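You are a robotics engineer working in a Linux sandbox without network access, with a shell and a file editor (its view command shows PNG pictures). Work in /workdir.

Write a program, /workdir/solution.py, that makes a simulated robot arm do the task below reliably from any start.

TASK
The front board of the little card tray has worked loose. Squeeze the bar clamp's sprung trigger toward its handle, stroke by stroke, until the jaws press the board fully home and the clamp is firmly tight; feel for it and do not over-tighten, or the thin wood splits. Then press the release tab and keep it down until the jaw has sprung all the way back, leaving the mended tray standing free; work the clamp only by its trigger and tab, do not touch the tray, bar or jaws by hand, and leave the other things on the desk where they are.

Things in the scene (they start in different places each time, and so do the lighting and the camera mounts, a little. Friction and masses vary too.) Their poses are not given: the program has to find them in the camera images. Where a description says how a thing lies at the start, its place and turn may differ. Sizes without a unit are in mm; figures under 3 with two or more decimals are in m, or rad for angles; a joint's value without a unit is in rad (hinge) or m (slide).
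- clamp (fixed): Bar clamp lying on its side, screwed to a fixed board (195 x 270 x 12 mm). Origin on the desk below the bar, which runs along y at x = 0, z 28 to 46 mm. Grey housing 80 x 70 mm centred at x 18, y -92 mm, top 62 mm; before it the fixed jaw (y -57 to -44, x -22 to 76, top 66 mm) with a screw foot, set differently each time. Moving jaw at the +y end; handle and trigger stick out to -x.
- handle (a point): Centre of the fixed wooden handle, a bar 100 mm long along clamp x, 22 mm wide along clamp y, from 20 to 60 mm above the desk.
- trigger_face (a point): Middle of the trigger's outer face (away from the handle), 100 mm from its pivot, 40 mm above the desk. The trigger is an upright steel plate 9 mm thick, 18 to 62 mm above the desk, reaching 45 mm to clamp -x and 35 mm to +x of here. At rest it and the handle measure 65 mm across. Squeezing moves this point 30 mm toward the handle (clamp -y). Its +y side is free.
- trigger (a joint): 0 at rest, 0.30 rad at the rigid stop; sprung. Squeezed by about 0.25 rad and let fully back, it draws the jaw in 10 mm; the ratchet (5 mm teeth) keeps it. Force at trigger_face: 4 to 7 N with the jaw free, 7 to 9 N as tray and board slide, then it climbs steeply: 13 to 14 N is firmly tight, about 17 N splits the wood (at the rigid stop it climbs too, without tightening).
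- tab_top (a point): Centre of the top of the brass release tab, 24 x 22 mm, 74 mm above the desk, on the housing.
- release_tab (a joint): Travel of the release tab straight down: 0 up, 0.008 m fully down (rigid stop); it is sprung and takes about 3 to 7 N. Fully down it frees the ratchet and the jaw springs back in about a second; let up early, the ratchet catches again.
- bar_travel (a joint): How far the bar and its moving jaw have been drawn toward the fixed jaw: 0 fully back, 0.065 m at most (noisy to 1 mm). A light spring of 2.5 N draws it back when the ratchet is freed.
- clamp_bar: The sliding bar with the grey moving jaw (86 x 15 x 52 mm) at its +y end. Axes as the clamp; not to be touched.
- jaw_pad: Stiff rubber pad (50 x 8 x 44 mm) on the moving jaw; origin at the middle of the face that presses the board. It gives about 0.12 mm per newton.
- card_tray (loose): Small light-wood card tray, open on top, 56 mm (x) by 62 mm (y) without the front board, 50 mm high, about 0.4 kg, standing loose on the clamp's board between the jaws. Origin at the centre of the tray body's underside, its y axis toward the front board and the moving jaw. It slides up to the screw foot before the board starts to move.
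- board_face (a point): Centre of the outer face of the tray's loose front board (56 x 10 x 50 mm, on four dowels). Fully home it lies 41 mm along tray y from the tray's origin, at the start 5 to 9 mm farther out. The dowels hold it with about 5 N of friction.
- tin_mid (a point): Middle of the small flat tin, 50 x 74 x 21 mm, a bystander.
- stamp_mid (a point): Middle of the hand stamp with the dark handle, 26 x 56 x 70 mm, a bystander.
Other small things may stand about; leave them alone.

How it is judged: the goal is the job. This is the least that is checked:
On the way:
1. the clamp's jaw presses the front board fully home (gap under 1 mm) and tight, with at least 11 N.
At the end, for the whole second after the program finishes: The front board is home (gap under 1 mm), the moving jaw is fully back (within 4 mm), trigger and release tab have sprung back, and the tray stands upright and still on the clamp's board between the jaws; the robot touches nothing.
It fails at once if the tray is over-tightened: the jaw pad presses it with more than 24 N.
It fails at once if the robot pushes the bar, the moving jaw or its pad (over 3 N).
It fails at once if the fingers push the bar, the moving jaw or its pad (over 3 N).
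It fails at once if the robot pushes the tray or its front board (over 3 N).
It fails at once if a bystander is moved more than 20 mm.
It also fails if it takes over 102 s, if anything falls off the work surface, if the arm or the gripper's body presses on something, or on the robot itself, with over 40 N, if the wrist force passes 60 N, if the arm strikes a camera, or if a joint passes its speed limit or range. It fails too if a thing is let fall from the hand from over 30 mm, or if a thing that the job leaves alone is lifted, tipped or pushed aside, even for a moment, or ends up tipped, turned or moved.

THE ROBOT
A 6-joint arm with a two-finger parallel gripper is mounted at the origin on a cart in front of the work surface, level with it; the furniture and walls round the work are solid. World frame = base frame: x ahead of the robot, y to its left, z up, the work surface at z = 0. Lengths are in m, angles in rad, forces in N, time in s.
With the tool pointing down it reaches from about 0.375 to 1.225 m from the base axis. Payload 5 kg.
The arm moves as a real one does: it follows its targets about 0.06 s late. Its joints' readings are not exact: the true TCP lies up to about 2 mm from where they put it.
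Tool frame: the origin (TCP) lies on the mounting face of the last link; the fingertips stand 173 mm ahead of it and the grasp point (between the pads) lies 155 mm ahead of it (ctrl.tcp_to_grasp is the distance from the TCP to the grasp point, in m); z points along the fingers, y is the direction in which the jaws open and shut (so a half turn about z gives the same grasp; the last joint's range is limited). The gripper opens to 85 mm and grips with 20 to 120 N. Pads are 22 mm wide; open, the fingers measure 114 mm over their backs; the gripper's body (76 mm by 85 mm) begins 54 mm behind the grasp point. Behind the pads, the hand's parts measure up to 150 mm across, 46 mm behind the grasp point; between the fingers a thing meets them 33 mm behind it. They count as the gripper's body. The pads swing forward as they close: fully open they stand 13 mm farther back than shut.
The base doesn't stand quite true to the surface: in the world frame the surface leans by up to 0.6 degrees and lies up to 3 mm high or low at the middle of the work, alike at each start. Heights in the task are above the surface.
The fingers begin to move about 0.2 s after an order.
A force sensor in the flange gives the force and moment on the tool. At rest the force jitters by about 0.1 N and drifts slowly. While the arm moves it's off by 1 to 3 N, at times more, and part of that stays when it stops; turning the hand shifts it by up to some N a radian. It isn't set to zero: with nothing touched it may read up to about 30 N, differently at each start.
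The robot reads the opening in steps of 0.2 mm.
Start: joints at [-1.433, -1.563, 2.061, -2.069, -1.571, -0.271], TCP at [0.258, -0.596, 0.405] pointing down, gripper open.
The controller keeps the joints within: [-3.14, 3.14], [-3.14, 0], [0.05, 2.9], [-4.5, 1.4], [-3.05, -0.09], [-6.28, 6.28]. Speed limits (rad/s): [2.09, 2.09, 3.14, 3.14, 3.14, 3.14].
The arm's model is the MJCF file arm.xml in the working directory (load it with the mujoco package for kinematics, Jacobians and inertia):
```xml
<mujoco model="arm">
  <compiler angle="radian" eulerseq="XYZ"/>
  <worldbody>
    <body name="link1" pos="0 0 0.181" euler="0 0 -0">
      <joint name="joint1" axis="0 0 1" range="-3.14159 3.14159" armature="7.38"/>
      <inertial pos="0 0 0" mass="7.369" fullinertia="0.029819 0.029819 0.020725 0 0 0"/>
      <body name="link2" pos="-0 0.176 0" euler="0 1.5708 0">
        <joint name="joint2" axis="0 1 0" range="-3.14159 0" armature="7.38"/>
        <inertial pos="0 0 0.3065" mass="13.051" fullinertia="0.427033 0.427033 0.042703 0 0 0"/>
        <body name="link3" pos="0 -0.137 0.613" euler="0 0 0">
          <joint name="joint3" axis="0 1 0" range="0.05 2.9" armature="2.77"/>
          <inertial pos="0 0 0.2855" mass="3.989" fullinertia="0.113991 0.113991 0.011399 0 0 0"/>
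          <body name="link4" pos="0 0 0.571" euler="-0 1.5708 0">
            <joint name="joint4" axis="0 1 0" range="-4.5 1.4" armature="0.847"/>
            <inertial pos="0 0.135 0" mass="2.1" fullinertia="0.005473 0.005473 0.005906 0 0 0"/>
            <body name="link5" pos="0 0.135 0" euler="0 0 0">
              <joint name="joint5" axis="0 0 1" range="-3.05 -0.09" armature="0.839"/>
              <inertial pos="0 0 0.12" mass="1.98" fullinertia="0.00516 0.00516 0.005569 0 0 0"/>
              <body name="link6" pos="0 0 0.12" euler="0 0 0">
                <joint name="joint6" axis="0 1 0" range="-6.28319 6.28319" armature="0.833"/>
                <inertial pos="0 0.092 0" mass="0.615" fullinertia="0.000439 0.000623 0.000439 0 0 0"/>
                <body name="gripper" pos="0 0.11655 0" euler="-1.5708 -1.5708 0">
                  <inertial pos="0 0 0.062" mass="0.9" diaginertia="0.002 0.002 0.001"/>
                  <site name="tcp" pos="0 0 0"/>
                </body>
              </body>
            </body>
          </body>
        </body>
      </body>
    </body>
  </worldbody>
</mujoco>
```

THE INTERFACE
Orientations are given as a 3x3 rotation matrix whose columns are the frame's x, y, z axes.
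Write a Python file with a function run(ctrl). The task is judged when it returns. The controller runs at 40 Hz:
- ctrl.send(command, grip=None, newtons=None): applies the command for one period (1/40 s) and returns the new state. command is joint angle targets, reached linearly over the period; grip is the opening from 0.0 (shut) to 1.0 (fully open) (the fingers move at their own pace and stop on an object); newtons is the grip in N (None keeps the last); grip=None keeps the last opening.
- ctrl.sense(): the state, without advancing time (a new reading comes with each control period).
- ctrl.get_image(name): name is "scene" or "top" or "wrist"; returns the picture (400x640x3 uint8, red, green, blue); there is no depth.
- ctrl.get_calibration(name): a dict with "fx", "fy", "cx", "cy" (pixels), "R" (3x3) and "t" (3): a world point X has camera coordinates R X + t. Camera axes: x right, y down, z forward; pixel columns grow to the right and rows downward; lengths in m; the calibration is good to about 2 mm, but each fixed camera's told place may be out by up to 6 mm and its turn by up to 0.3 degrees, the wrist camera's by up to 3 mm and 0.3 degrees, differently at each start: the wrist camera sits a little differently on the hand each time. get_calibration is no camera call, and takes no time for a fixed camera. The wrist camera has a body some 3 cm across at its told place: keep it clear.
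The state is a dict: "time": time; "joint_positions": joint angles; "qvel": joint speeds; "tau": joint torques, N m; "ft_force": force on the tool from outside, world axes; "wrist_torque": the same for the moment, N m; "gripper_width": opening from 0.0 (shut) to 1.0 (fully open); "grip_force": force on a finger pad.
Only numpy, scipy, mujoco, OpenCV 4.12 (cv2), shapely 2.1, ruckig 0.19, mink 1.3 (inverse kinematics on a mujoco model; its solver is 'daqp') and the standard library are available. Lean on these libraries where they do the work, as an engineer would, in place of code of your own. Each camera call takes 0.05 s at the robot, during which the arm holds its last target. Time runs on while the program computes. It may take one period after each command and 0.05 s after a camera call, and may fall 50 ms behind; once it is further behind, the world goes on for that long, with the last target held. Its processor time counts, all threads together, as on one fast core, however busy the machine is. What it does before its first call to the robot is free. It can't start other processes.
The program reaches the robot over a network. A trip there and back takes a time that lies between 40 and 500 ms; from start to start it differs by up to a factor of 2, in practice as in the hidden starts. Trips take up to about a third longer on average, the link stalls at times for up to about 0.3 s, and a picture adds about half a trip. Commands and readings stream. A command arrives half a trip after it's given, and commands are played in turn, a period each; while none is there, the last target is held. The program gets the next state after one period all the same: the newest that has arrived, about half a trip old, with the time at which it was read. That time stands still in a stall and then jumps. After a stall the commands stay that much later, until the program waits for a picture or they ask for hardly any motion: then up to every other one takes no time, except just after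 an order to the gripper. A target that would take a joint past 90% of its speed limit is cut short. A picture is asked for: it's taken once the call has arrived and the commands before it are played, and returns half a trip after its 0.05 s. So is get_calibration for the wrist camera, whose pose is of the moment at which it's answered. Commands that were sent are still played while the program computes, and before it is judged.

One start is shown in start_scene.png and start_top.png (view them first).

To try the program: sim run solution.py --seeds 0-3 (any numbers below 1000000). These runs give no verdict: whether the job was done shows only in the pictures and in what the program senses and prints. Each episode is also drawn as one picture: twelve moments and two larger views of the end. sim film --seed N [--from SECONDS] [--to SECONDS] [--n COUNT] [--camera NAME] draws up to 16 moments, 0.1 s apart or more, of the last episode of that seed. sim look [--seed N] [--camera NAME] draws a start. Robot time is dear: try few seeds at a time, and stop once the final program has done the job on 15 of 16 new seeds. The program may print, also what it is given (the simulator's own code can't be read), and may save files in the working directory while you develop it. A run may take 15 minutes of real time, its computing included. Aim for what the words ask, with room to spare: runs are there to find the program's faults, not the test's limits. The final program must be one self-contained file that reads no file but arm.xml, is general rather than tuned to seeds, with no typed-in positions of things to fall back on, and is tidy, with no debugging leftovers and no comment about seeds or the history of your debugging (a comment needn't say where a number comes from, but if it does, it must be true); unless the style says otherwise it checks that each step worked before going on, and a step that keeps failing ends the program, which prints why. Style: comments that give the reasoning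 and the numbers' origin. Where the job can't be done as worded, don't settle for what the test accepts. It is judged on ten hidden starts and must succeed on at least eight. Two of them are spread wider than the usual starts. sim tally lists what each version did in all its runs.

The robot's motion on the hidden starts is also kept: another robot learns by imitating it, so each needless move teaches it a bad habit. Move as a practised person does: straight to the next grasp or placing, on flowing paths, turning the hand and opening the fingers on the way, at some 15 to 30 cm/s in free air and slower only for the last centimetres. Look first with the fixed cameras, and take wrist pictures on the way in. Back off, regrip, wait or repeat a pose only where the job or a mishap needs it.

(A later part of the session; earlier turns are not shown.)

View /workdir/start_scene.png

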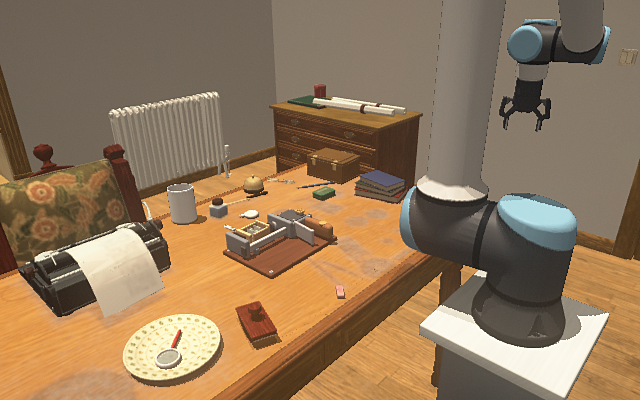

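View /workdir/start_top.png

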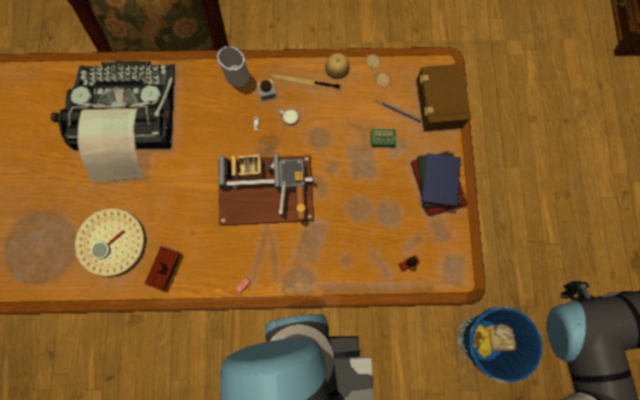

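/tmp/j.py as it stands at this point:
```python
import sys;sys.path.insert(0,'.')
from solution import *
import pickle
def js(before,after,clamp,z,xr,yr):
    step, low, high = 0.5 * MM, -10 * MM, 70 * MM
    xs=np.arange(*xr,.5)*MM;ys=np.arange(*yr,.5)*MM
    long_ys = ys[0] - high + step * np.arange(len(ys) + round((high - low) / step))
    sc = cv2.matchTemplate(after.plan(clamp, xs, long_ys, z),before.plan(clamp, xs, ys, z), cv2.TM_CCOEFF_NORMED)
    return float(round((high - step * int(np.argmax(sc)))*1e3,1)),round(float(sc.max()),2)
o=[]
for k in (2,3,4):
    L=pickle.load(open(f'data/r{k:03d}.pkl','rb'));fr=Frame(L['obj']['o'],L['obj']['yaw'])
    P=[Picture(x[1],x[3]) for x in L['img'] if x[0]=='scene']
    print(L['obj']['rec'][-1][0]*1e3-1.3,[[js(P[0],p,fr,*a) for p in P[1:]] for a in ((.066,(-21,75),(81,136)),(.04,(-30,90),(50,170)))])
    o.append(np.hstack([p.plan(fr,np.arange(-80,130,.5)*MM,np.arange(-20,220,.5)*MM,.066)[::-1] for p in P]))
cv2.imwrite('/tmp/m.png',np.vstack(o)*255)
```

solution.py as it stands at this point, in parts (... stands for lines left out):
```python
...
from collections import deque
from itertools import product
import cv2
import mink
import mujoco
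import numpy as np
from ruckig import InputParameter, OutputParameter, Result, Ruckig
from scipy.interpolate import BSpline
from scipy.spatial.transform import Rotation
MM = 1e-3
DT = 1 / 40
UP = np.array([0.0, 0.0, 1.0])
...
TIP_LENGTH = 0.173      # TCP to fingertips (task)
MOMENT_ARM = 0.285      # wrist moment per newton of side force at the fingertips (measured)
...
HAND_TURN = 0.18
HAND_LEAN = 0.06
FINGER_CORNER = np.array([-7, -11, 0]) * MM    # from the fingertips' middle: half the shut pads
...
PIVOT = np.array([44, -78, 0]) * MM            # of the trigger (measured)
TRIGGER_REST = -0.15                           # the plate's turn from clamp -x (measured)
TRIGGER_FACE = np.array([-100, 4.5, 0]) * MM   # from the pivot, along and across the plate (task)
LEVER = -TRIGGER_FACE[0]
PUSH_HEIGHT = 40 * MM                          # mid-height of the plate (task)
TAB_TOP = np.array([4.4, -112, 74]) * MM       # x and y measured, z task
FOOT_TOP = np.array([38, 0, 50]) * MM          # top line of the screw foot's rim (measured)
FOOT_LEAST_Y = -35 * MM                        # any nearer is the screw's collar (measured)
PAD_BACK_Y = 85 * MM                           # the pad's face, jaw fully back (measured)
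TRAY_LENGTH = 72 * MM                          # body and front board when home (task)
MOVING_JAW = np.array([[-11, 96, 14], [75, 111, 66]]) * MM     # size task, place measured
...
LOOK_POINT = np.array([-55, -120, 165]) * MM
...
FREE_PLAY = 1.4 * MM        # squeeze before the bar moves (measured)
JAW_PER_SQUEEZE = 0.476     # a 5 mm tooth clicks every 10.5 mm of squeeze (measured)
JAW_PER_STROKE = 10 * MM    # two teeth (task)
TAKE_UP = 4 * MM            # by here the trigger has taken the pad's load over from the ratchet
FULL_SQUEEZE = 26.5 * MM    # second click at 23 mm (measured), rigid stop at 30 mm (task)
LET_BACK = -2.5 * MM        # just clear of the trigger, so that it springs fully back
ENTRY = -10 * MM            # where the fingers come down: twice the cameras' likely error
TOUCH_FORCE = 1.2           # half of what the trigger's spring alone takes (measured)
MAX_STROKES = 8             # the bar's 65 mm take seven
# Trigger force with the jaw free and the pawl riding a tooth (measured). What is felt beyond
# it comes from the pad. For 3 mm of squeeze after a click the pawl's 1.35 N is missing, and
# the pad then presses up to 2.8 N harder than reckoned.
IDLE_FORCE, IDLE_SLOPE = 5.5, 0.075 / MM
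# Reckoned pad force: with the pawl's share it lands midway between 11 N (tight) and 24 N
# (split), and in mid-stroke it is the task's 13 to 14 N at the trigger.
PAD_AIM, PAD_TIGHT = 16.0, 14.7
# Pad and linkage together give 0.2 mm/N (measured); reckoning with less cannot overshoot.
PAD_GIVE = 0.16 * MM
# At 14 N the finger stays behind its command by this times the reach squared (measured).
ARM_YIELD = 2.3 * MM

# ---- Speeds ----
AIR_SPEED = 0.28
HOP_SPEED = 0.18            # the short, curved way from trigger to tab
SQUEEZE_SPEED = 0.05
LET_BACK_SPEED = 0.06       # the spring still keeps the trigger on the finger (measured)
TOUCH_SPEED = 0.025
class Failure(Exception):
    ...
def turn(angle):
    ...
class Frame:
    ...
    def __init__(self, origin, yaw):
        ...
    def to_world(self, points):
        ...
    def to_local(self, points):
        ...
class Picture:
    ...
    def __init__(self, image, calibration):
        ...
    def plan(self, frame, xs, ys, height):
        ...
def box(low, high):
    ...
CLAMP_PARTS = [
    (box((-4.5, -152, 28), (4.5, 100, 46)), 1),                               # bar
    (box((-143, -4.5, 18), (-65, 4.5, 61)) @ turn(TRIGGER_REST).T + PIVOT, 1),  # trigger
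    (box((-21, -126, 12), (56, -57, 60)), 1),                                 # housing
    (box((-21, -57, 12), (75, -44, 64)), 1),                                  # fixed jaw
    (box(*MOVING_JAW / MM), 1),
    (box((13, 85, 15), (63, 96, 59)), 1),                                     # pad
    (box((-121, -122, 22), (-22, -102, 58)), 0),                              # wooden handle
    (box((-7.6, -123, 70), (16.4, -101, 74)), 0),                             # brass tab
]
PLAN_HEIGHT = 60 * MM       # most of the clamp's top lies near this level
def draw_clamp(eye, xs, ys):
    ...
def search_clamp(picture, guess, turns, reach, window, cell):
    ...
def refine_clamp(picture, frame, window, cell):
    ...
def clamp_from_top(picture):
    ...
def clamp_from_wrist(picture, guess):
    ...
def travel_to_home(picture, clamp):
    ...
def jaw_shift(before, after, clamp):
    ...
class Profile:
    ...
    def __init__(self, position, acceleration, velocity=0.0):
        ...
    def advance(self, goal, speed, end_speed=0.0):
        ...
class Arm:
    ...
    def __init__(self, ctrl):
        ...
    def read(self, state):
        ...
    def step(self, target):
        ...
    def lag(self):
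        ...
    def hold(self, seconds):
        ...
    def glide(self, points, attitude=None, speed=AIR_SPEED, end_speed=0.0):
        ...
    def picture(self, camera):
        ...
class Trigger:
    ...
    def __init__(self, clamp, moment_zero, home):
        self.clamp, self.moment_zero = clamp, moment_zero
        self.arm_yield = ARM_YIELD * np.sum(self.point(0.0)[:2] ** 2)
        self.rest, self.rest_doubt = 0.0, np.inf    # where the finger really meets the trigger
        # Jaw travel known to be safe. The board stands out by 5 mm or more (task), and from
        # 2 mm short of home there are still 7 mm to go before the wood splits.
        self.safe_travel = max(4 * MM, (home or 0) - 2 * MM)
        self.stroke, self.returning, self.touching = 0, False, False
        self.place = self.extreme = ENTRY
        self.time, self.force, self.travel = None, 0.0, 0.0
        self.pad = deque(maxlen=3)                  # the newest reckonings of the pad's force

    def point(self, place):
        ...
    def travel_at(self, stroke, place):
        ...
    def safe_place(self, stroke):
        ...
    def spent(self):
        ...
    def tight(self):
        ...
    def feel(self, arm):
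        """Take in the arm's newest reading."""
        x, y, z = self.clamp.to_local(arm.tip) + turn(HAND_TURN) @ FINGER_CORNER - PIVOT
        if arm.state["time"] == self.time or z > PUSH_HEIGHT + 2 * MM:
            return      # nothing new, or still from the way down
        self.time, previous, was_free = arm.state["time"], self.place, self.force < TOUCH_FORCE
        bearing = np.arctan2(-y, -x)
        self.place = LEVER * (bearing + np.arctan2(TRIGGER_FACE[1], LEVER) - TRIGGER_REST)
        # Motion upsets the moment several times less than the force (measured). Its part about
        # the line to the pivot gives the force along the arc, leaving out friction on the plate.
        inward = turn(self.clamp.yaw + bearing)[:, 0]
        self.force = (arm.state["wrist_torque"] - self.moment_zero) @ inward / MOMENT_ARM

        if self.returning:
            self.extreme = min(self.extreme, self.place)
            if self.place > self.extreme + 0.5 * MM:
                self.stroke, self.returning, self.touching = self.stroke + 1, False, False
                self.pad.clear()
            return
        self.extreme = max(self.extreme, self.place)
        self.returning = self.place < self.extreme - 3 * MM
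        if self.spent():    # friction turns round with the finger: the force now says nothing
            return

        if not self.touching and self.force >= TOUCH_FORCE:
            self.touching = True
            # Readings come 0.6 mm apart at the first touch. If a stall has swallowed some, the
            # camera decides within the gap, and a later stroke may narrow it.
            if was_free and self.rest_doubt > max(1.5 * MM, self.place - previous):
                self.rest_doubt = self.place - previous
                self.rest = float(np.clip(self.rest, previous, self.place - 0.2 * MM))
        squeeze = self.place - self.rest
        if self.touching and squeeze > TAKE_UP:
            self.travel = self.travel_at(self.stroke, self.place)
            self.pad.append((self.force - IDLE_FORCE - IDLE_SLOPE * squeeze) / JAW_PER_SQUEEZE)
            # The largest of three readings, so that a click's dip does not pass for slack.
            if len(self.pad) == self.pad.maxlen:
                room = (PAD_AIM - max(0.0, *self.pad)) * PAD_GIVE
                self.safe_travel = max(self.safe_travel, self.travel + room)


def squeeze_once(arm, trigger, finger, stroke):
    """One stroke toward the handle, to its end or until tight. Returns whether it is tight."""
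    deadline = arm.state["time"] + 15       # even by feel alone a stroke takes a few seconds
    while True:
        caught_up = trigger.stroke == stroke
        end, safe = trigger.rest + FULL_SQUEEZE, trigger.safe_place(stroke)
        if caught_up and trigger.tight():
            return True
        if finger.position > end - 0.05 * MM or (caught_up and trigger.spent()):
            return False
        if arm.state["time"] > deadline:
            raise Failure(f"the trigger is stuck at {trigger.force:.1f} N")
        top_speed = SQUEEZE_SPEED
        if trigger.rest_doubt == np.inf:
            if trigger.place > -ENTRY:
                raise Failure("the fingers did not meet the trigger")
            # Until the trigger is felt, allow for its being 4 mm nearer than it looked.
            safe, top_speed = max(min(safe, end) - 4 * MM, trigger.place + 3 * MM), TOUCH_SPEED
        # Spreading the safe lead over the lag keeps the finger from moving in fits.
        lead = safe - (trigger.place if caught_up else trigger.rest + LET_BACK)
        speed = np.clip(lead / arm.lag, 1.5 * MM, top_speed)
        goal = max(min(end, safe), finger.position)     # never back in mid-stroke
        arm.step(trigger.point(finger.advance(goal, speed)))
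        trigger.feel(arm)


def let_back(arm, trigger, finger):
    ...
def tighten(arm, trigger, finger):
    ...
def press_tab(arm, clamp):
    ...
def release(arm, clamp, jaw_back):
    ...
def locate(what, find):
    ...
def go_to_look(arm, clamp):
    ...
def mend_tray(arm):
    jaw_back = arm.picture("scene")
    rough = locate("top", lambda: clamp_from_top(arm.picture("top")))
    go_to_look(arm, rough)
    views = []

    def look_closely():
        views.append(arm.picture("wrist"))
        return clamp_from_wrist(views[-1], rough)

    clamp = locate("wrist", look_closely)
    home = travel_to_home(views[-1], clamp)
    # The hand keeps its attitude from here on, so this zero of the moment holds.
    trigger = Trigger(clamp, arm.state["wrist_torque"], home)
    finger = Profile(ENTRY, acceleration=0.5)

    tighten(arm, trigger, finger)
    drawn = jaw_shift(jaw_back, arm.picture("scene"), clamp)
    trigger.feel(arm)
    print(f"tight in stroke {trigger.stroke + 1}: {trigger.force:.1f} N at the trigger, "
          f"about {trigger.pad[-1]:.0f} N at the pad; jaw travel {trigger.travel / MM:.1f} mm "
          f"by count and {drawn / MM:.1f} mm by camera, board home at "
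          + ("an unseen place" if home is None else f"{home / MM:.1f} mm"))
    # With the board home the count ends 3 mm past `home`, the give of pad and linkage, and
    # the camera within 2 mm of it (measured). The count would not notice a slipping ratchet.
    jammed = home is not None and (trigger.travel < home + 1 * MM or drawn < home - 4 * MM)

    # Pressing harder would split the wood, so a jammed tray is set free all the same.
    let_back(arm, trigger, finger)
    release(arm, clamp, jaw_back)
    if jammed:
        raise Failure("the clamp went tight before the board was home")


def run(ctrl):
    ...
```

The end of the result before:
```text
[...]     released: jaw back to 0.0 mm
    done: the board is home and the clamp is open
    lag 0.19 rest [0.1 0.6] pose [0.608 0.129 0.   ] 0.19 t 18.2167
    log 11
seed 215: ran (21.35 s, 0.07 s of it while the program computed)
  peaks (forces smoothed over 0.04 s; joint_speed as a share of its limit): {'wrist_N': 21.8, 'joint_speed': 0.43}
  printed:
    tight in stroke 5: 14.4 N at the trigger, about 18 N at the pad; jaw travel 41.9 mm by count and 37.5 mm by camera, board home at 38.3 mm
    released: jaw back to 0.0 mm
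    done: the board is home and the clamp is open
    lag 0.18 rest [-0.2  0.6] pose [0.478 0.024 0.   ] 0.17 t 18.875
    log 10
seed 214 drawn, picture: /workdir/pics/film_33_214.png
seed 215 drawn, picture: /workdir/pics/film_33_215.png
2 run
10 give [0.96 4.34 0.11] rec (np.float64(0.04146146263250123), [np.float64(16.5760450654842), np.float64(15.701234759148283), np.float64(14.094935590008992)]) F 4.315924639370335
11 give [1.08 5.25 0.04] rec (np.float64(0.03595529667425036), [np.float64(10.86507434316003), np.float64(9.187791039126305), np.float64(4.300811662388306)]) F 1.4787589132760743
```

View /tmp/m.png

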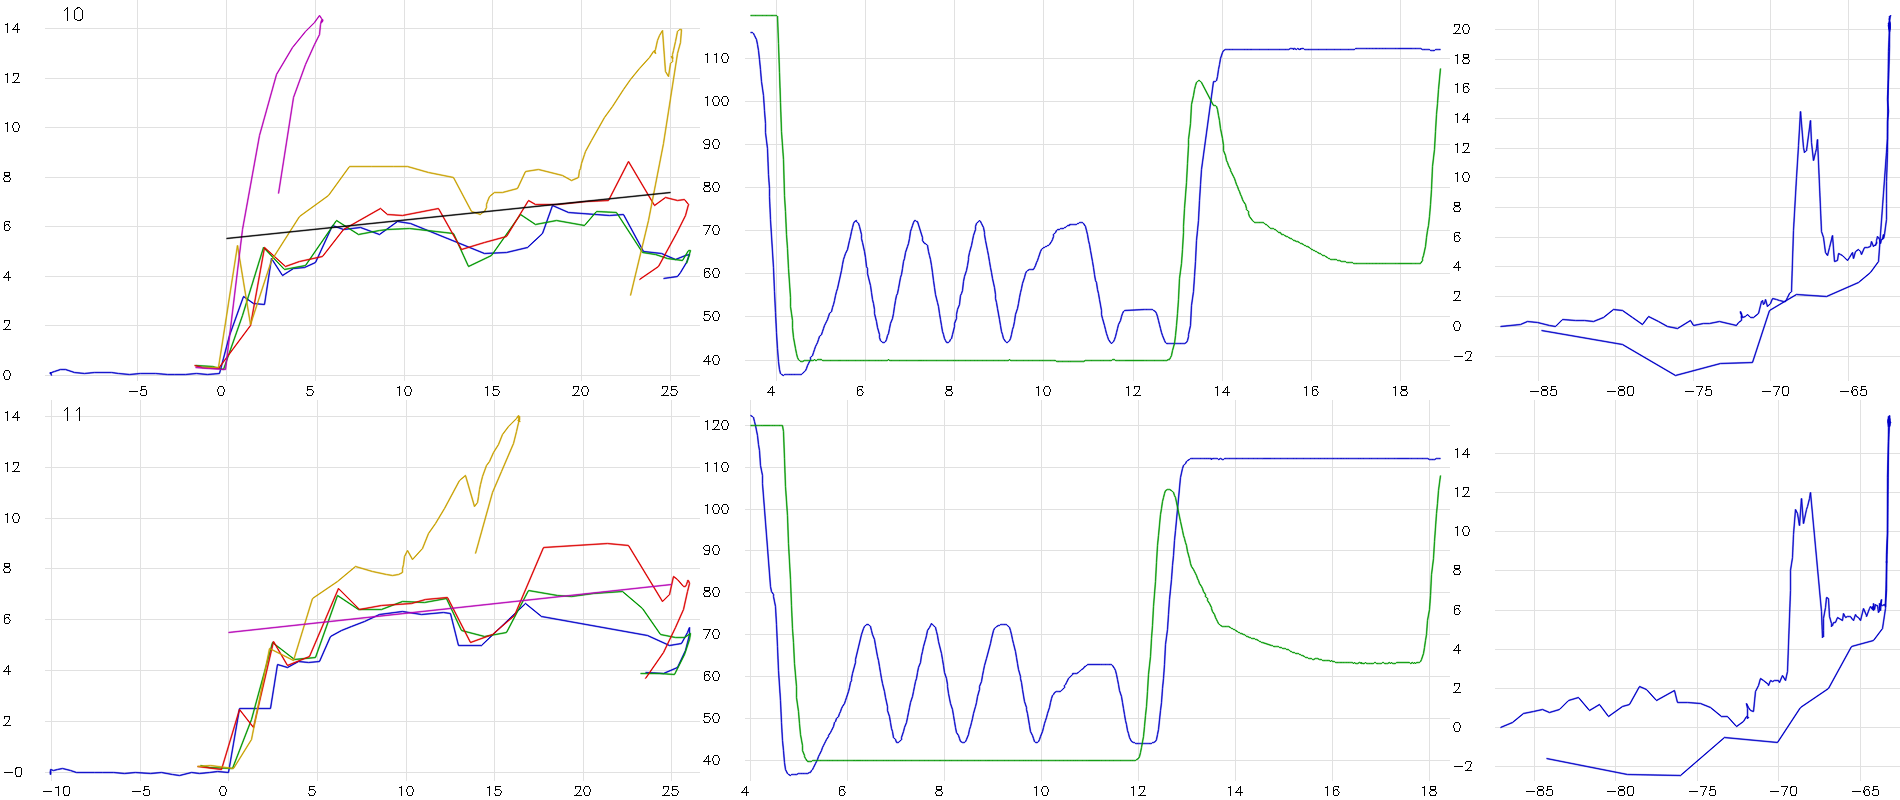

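```bash
cd /workdir; python - <<'E'
s=open('solution.py').read()
def rep(a,b):
    global s
    assert s.count(a)==1,a
    s=s.replace(a,b)
a=s.index("# Trigger force with the jaw free");b=s.index("# At 14 N the finger")
s=s[:a]+'''# Trigger force with the jaw free and the pawl riding a tooth (measured). What is felt beyond
# it comes from the pad.
IDLE_FORCE, IDLE_SLOPE = 5.5, 0.075 / MM
# The pawl's share of that is missing at first, and for 3 mm after each click (measured).
PAWL_FORCE, PAWL_START = 1.35, 5.5 * MM
# Pad force: between 11 N (tight) and 24 N (split), and in mid-stroke the task's 13 to 14 N at
# the trigger. The idle line errs high if anything, so the true force is up to 2 N more.
PAD_AIM, PAD_TIGHT = 16.0, 14.7
PAD_HOME = 9.0              # well past the dowels' 5 N (task): the steep rise has begun
# Pad, tray and linkage together give 0.2 mm/N (measured); these bracket it.
LEAST_GIVE, MOST_GIVE = 0.16 * MM, 0.25 * MM
'''+s[b:]
rep("""        self.pad = deque(maxlen=3) ""","""        self.rise_start = np.inf                    # the steep rise began by this jaw travel
        self.pad = deque(maxlen=3) """)
rep("""                self.pad.clear()
""","""                self.rise_start = np.inf
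                self.pad.clear()
""")
a=s.index("        squeeze = self.place - self.rest");b=s.index("def squeeze_once")
s=s[:a]+'''        if self.touching and self.place - self.rest > TAKE_UP:
            self.reckon_pad()

    def reckon_pad(self):
        """Turn the trigger's force into the pad's, and extend the safe travel accordingly."""
        squeeze, self.travel = self.place - self.rest, self.travel_at(self.stroke, self.place)
        idle = IDLE_FORCE + IDLE_SLOPE * squeeze - PAWL_FORCE * (squeeze < PAWL_START)
        pad = (self.force - idle) / JAW_PER_SQUEEZE
        # Once on the steep rise the pad's force only grows: a drop is the pawl clicking over.
        if pad > PAD_HOME:
            self.rise_start = min(self.rise_start, self.travel - pad * MOST_GIVE)
        at_least = (self.travel - self.rise_start) / MOST_GIVE
        self.pad.append(np.clip(at_least, pad, pad + PAWL_FORCE / JAW_PER_SQUEEZE))
        # The largest of three readings, so that a brief dip does not pass for slack.
        if len(self.pad) == self.pad.maxlen:
            room = (PAD_AIM - max(0.0, *self.pad)) * LEAST_GIVE
            self.safe_travel = max(self.safe_travel, self.travel + room)


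'''+s[b:]
rep("the give of pad and linkage, and","which is the give, and")
open('solution.py','w').write(s)
E
cat > /tmp/rp.py <<'E'
import sys;sys.path.insert(0,'.')
from solution import *
import pickle
for k in range(2,12):
    L=pickle.load(open(f'data/r{k:03d}.pkl','rb'));o=L['obj'];T=Trigger(Frame(o['o'],o['yaw']),0,None);last=None;idle=[]
    for t,st,ret,pl,F,rest,_,_ in L['tr']:
        if t==last or ret: continue
        last=t;s=pl-rest
        if st==0 and (7e-3<s<11e-3 or 18e-3<s<21.5e-3): idle.append((F-IDLE_FORCE-IDLE_SLOPE*s)/.476)
        if st!=T.stroke: T.stroke=st;T.rise_start=np.inf;T.pad.clear()
        T.place,T.force,T.rest=pl,F,rest
        if TAKE_UP<s<25.5e-3: T.reckon_pad()
        if T.tight(): break
    print(k,T.tight(),'stroke',T.stroke+1,'s %.1f F %.1f pad %.1f'%(s*1e3,F,T.pad[-1]),'idle err N(pad) %.1f'%np.median(idle))
E
python /tmp/rp.py; sim run solution.py --seeds 215 | grep -v drawn
```

```text
2 True stroke 4 s 8.4 F 14.6 pad 17.8 idle err N(pad) -0.3
3 True stroke 5 s 9.1 F 14.0 pad 16.4 idle err N(pad) -0.6
4 True stroke 4 s 19.7 F 14.3 pad 15.5 idle err N(pad) -0.8
5 True stroke 4 s 20.6 F 14.1 pad 14.9 idle err N(pad) 0.4
6 True stroke 4 s 21.6 F 14.5 pad 15.8 idle err N(pad) 0.1
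7 True stroke 5 s 8.1 F 13.8 pad 16.4 idle err N(pad) 0.5
8 True stroke 4 s 20.5 F 14.2 pad 15.4 idle err N(pad) -0.0
9 True stroke 4 s 8.0 F 13.9 pad 17.0 idle err N(pad) -0.7
10 True stroke 4 s 25.4 F 13.9 pad 15.4 idle err N(pad) -0.3
11 True stroke 4 s 16.0 F 13.7 pad 16.0 idle err N(pad) -0.0
seed 215: ran (19.48 s, 0.07 s of it while the program computed)
  peaks (forces smoothed over 0.04 s; joint_speed as a share of its limit): {'wrist_N': 19.0, 'joint_speed': 0.43}
  printed:
    tight in stroke 4: 13.7 N at the trigger, about 15 N at the pad; jaw travel 41.4 mm by count and 37.0 mm by camera, board home at 38.3 mm
    released: jaw back to 0.0 mm
    done: the board is home and the clamp is open
1 run
```

```bash
cd /workdir; sed -i 's/# the trigger. The idle line errs high if anything, so the true force is up to 2 N more./# the trigger. From start to start the idle force is off by up to 1 N of this (measured)./' solution.py; awk 'length>100' solution.py; sim run solution.py --seeds 300-307 | grep -v drawn | tee /tmp/f1
```

```text
seed 300: ran (18.65 s, 0.08 s of it while the program computed)
  peaks (forces smoothed over 0.04 s; joint_speed as a share of its limit): {'wrist_N': 20.64, 'joint_speed': 0.34}
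  printed:
    tight in stroke 4: 13.8 N at the trigger, about 16 N at the pad; jaw travel 37.9 mm by count and 34.0 mm by camera, board home at 35.5 mm
    released: jaw back to -0.5 mm
    done: the board is home and the clamp is open
seed 301: ran (20.41 s, 0.07 s of it while the program computed)
  peaks (forces smoothed over 0.04 s; joint_speed as a share of its limit): {'wrist_N': 17.64, 'joint_speed': 0.39}
  printed:
    tight in stroke 4: 14.0 N at the trigger, about 15 N at the pad; jaw travel 38.1 mm by count and 34.0 mm by camera, board home at 35.2 mm
    released: jaw back to 0.0 mm
    done: the board is home and the clamp is open
seed 302: ran (20.2 s, 0.08 s of it while the program computed)
  peaks (forces smoothed over 0.04 s; joint_speed as a share of its limit): {'wrist_N': 17.61, 'joint_speed': 0.31}
  printed:
    tight in stroke 4: 13.4 N at the trigger, about 17 N at the pad; jaw travel 32.7 mm by count and 30.0 mm by camera, board home at 29.5 mm
    released: jaw back to 0.0 mm
    done: the board is home and the clamp is open
seed 303: ran (22.47 s, 0.07 s of it while the program computed)
  peaks (forces smoothed over 0.04 s; joint_speed as a share of its limit): {'wrist_N': 20.36, 'joint_speed': 0.34}
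  printed:
    tight in stroke 5: 13.2 N at the trigger, about 19 N at the pad; jaw travel 41.6 mm by count and 39.5 mm by camera, board home at 38.3 mm
    released: jaw back to -0.5 mm
    done: the board is home and the clamp is open
seed 304: ran (21.66 s, 0.07 s of it while the program computed)
  peaks (forces smoothed over 0.04 s; joint_speed as a share of its limit): {'wrist_N': 21.42, 'joint_speed': 0.31}
  printed:
    tight in stroke 5: 13.5 N at the trigger, about 15 N at the pad; jaw travel 44.7 mm by count and 42.0 mm by camera, board home at 41.5 mm
    released: jaw back to 0.0 mm
    done: the board is home and the clamp is open
seed 305: ran (21.44 s, 0.07 s of it while the program computed)
  peaks (forces smoothed over 0.04 s; joint_speed as a share of its limit): {'wrist_N': 15.84, 'joint_speed': 0.28}
  printed:
    tight in stroke 4: 13.7 N at the trigger, about 16 N at the pad; jaw travel 35.6 mm by count and 32.0 mm by camera, board home at 33.0 mm
    released: jaw back to 0.0 mm
    done: the board is home and the clamp is open
seed 306: ran (19.69 s, 0.07 s of it while the program computed)
  peaks (forces smoothed over 0.04 s; joint_speed as a share of its limit): {'wrist_N': 21.91, 'joint_speed': 0.51}
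  printed:
    tight in stroke 4: 13.7 N at the trigger, about 15 N at the pad; jaw travel 38.0 mm by count and 34.0 mm by camera, board home at 35.5 mm
    released: jaw back to 0.0 mm
    done: the board is home and the clamp is open
seed 307: ran (20.72 s, 0.07 s of it while the program computed)
  peaks (forces smoothed over 0.04 s; joint_speed as a share of its limit): {'wrist_N': 18.46, 'joint_speed': 0.37}
  printed:
    tight in stroke 5: 13.5 N at the trigger, about 15 N at the pad; jaw travel 44.9 mm by count and 39.0 mm by camera, board home at 41.7 mm
    released: jaw back to 1.0 mm
    done: the board is home and the clamp is open
8 run
```

```bash
cd /workdir; sim run solution.py --seeds 308-315 | grep -v drawn | tee /tmp/f2
python - <<'E'
import subprocess,cv2,re,glob,numpy as np
rows=[];ends=[]
for s in range(300,316):
    o=subprocess.run(f'sim film --seed {s} --from 10 --to 16 --n 16 --camera wrist',shell=True,capture_output=True,text=True).stdout.split()[-1]
    im=cv2.imread(o); t=[im[r*225:r*225+120,c*300+185:c*300+300] for r in range(4) for c in range(4)]
    rows.append(np.hstack(t))
    x=cv2.imread(sorted(glob.glob(f'pics/film_*_{s}.png'))[-1])[675:]; ends.append(np.hstack([cv2.resize(x[:300,140:500],(240,200)),x[130:330,720:970]]))
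cv2.imwrite('/tmp/m.png',np.vstack(rows)); cv2.imwrite('/tmp/m2.png',np.vstack([np.hstack(ends[i:i+4]) for i in range(0,16,4)]))
E
sim tally | tail -4
```

View /tmp/m.png

View /tmp/m2.png

```text
seed 308: ran (21.27 s, 0.07 s of it while the program computed)
  peaks (forces smoothed over 0.04 s; joint_speed as a share of its limit): {'wrist_N': 20.55, 'joint_speed': 0.4}
  printed:
    tight in stroke 4: 14.2 N at the trigger, about 15 N at the pad; jaw travel 40.3 mm by count and 36.0 mm by camera, board home at 36.5 mm
    released: jaw back to 0.0 mm
    done: the board is home and the clamp is open
seed 309: ran (20.09 s, 0.07 s of it while the program computed)
  peaks (forces smoothed over 0.04 s; joint_speed as a share of its limit): {'wrist_N': 18.44, 'joint_speed': 0.32}
  printed:
    tight in stroke 5: 13.9 N at the trigger, about 19 N at the pad; jaw travel 43.0 mm by count and 40.5 mm by camera, board home at 39.7 mm
    released: jaw back to -0.5 mm
    done: the board is home and the clamp is open
seed 310: ran (19.87 s, 0.07 s of it while the program computed)
  peaks (forces smoothed over 0.04 s; joint_speed as a share of its limit): {'wrist_N': 18.82, 'joint_speed': 0.34}
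  printed:
    tight in stroke 5: 13.5 N at the trigger, about 15 N at the pad; jaw travel 44.7 mm by count and 42.5 mm by camera, board home at 41.7 mm
    released: jaw back to -1.0 mm
    done: the board is home and the clamp is open
seed 311: ran (19.51 s, 0.07 s of it while the program computed)
  peaks (forces smoothed over 0.04 s; joint_speed as a share of its limit): {'wrist_N': 20.17, 'joint_speed': 0.39}
  printed:
    tight in stroke 5: 13.2 N at the trigger, about 15 N at the pad; jaw travel 43.9 mm by count and 40.0 mm by camera, board home at 40.7 mm
    released: jaw back to -0.5 mm
    done: the board is home and the clamp is open
seed 312: ran (19.77 s, 0.07 s of it while the program computed)
  peaks (forces smoothed over 0.04 s; joint_speed as a share of its limit): {'wrist_N': 20.41, 'joint_speed': 0.34}
  printed:
    tight in stroke 4: 13.5 N at the trigger, about 17 N at the pad; jaw travel 33.0 mm by count and 30.0 mm by camera, board home at 29.7 mm
    released: jaw back to -0.5 mm
    done: the board is home and the clamp is open
seed 313: ran (21.33 s, 0.07 s of it while the program computed)
  peaks (forces smoothed over 0.04 s; joint_speed as a share of its limit): {'wrist_N': 20.74, 'joint_speed': 0.31}
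  printed:
    tight in stroke 4: 14.3 N at the trigger, about 16 N at the pad; jaw travel 38.1 mm by count and 35.0 mm by camera, board home at 34.5 mm
    released: jaw back to 0.0 mm
    done: the board is home and the clamp is open
seed 314: ran (19.18 s, 0.07 s of it while the program computed)
  peaks (forces smoothed over 0.04 s; joint_speed as a share of its limit): {'wrist_N': 18.22, 'joint_speed': 0.3}
  printed:
    tight in stroke 4: 14.2 N at the trigger, about 15 N at the pad; jaw travel 38.7 mm by count and 35.0 mm by camera, board home at 35.0 mm
    released: jaw back to 0.0 mm
    done: the board is home and the clamp is open
seed 315: ran (20.03 s, 0.07 s of it while the program computed)
  peaks (forces smoothed over 0.04 s; joint_speed as a share of its limit): {'wrist_N': 20.4, 'joint_speed': 0.4}
  printed:
    tight in stroke 5: 13.0 N at the trigger, about 18 N at the pad; jaw travel 42.2 mm by count and 38.5 mm by camera, board home at 39.0 mm
    released: jaw back to -0.5 mm
    done: the board is home and the clamp is open
8 run
version 9, solution.py: 16 runs, on seeds 200-215; peak wrist force 23 N, highest fall 0 mm, largest shift of a thing to be left alone 0 mm
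version 10, dev.py: 2 runs, on seeds 214-215; peak wrist force 22 N, highest fall 0 mm, largest shift of a thing to be left alone 0 mm
version 11, solution.py: 1 runs, on seeds 215; peak wrist force 19 N, highest fall 0 mm, largest shift of a thing to be left alone 0 mm
version 12, solution.py as it stands: 16 runs, on seeds 300-315; peak wrist force 22 N, highest fall 0 mm, largest shift of a thing to be left alone 0 mm
```

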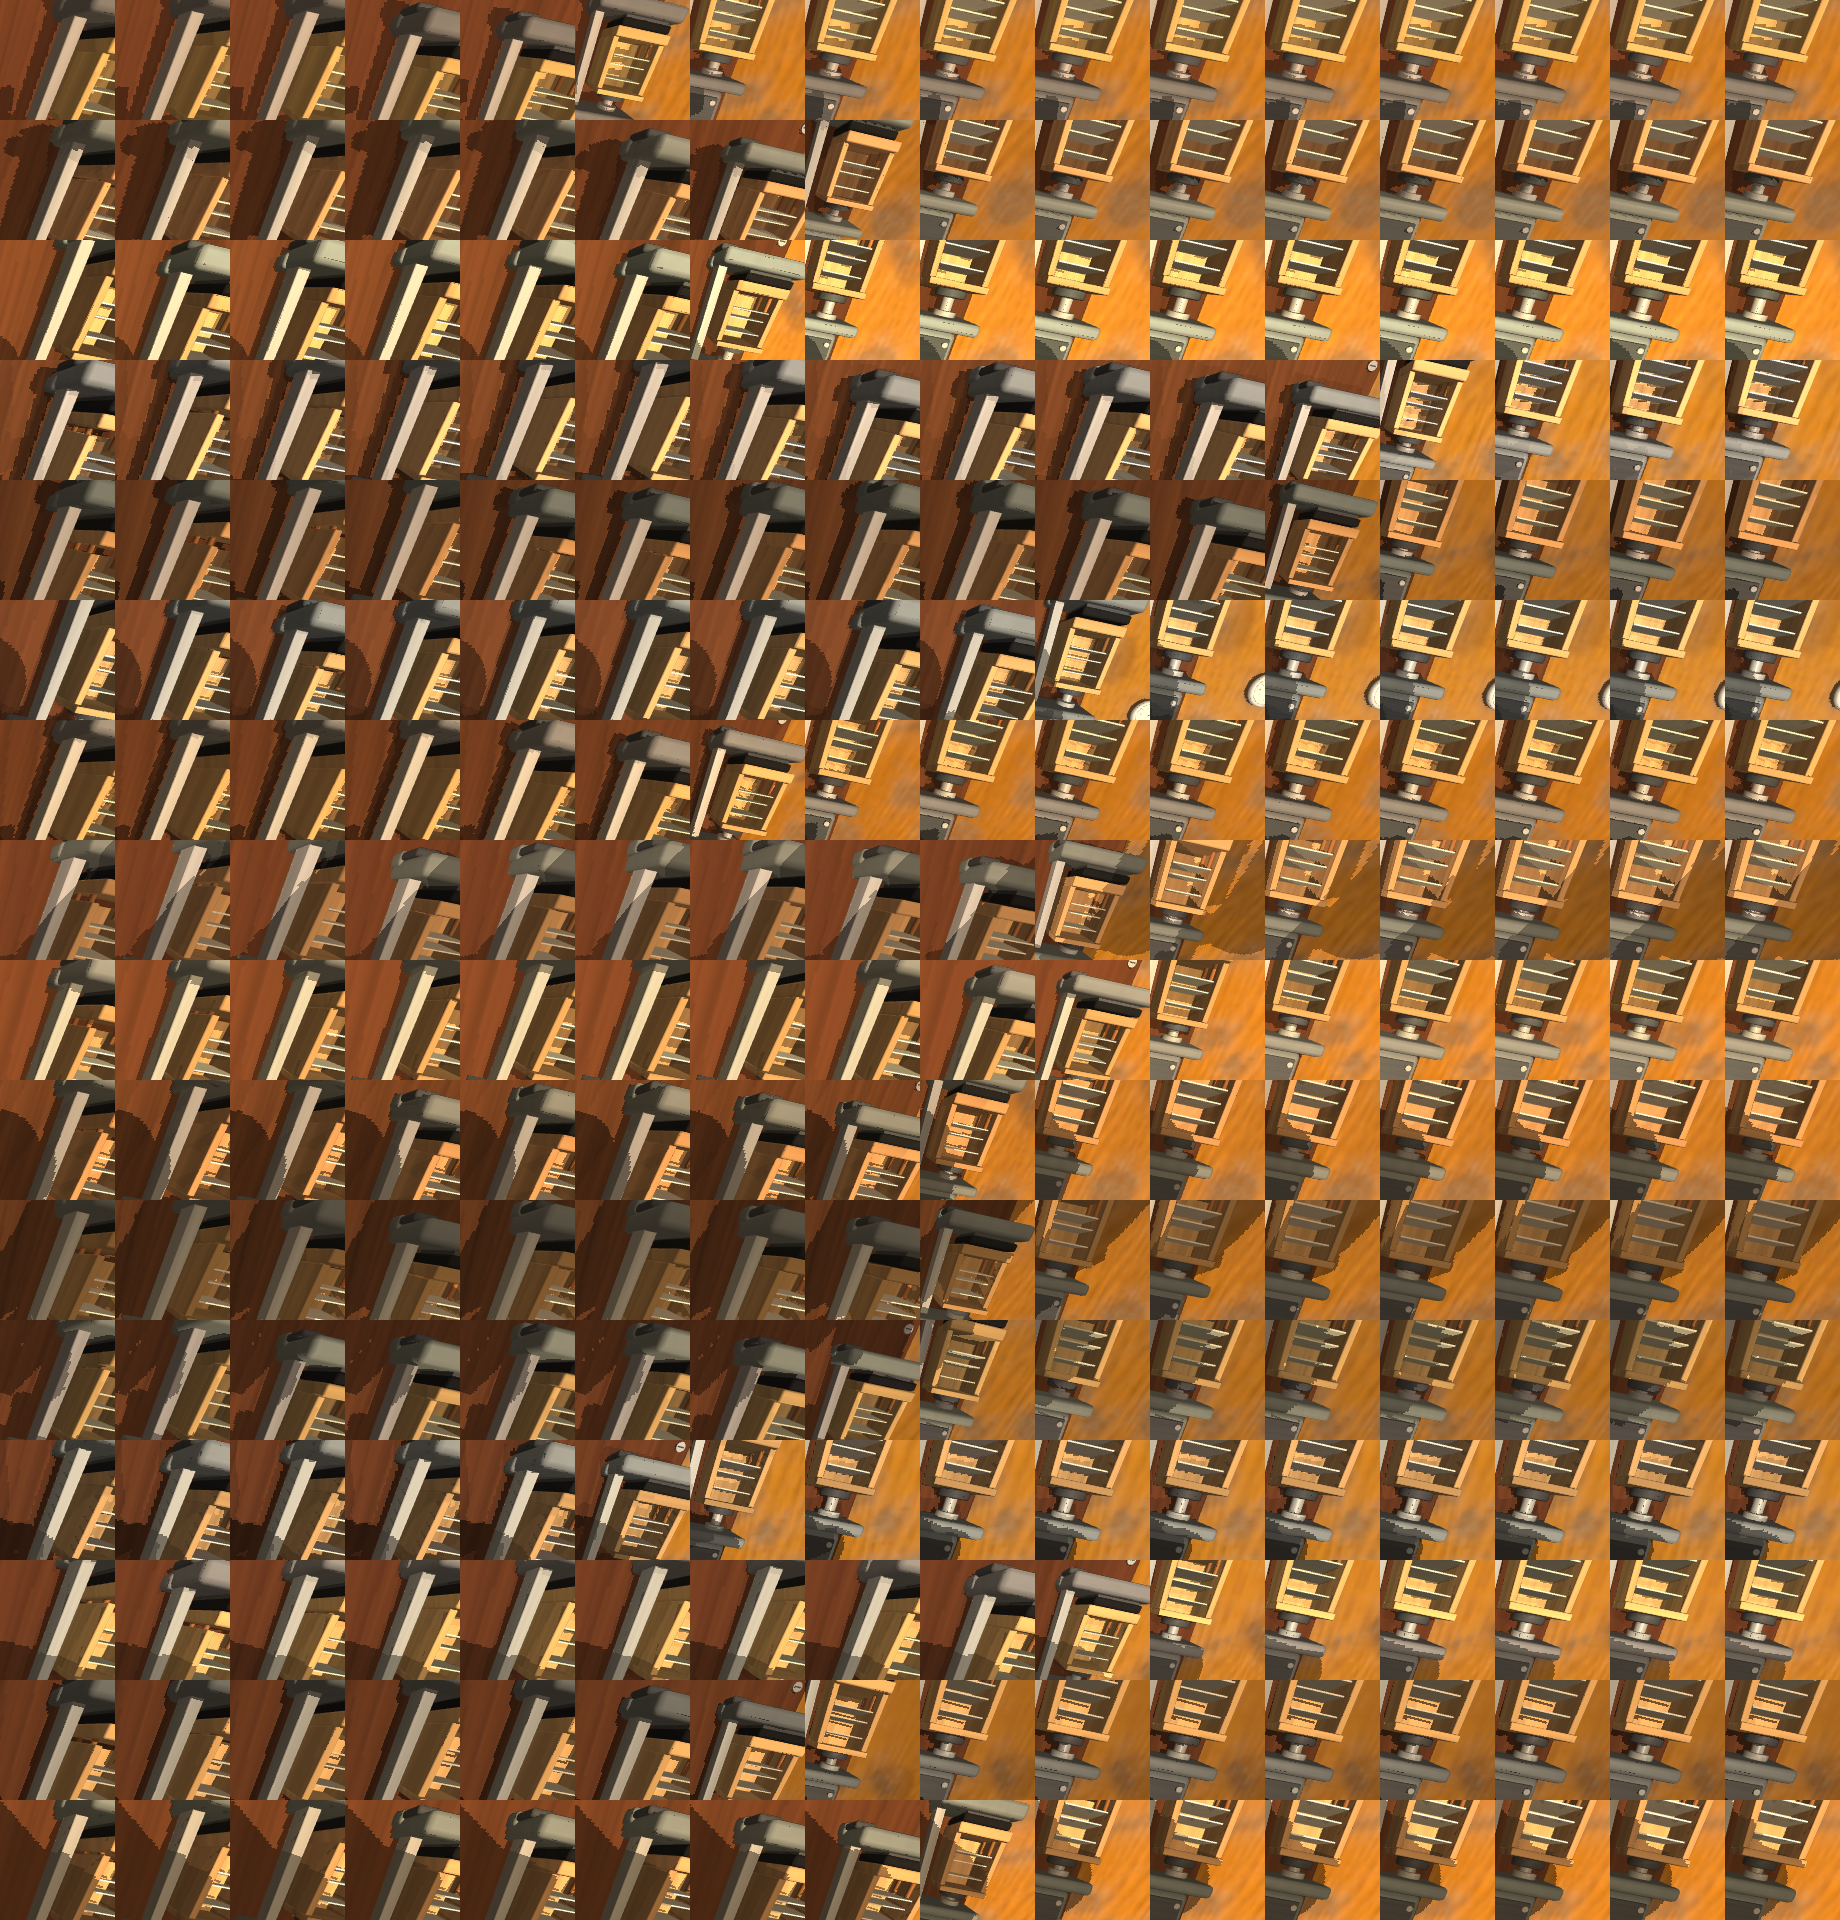

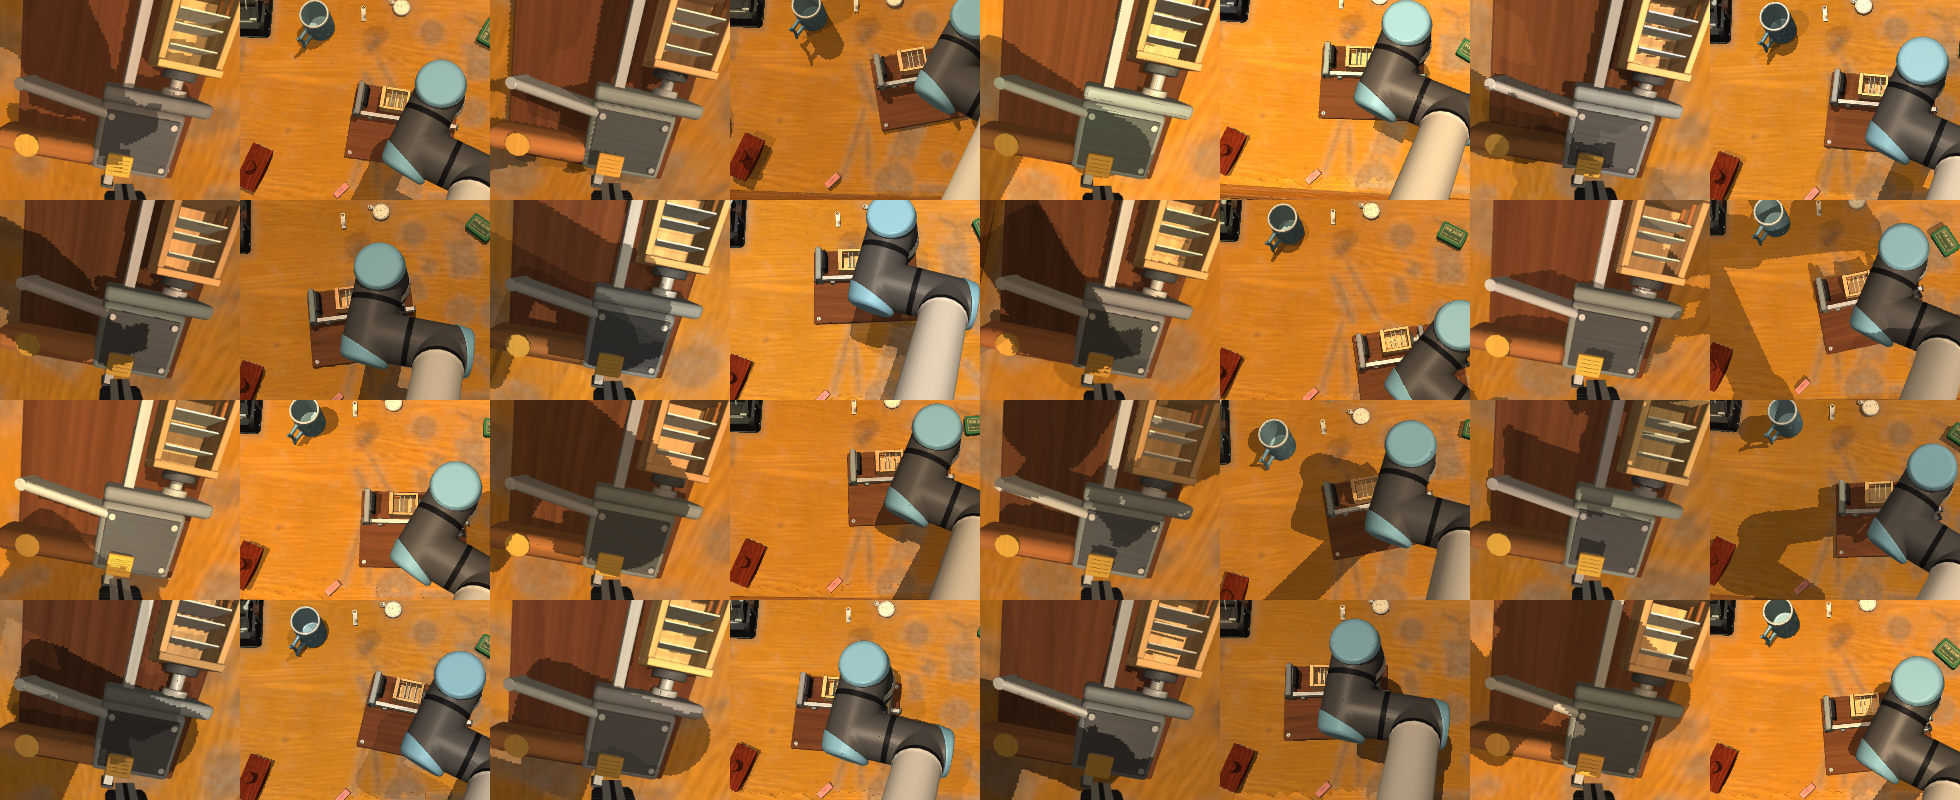

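```bash
cd /workdir; cp solution.py /tmp/tested.py; sed -i 's/the camera within 2 mm of it (measured)/the camera within 3 mm of `home` (measured)/; s/The count would not notice a slipping ratchet\./Only the camera would see the ratchet slip./' solution.py; diff /tmp/tested.py solution.py; python -c "
import ast;print('same code:',ast.dump(ast.parse(open('solution.py').read()))==ast.dump(ast.parse(open('/tmp/tested.py').read())))"; awk 'length>100' solution.py; mkdir -p /tmp/dev; mv probe*.py lib0.py hook.py dev.py an.py plot.py data /tmp/dev; rm -rf __pycache__; ls
```

```text
583c583
<     # the camera within 2 mm of it (measured). The count would not notice a slipping ratchet.
---
>     # the camera within 3 mm of `home` (measured). Only the camera would see the ratchet slip.
same code: True
arm.xml
pics
solution.py
start_scene.png
start_top.png
```

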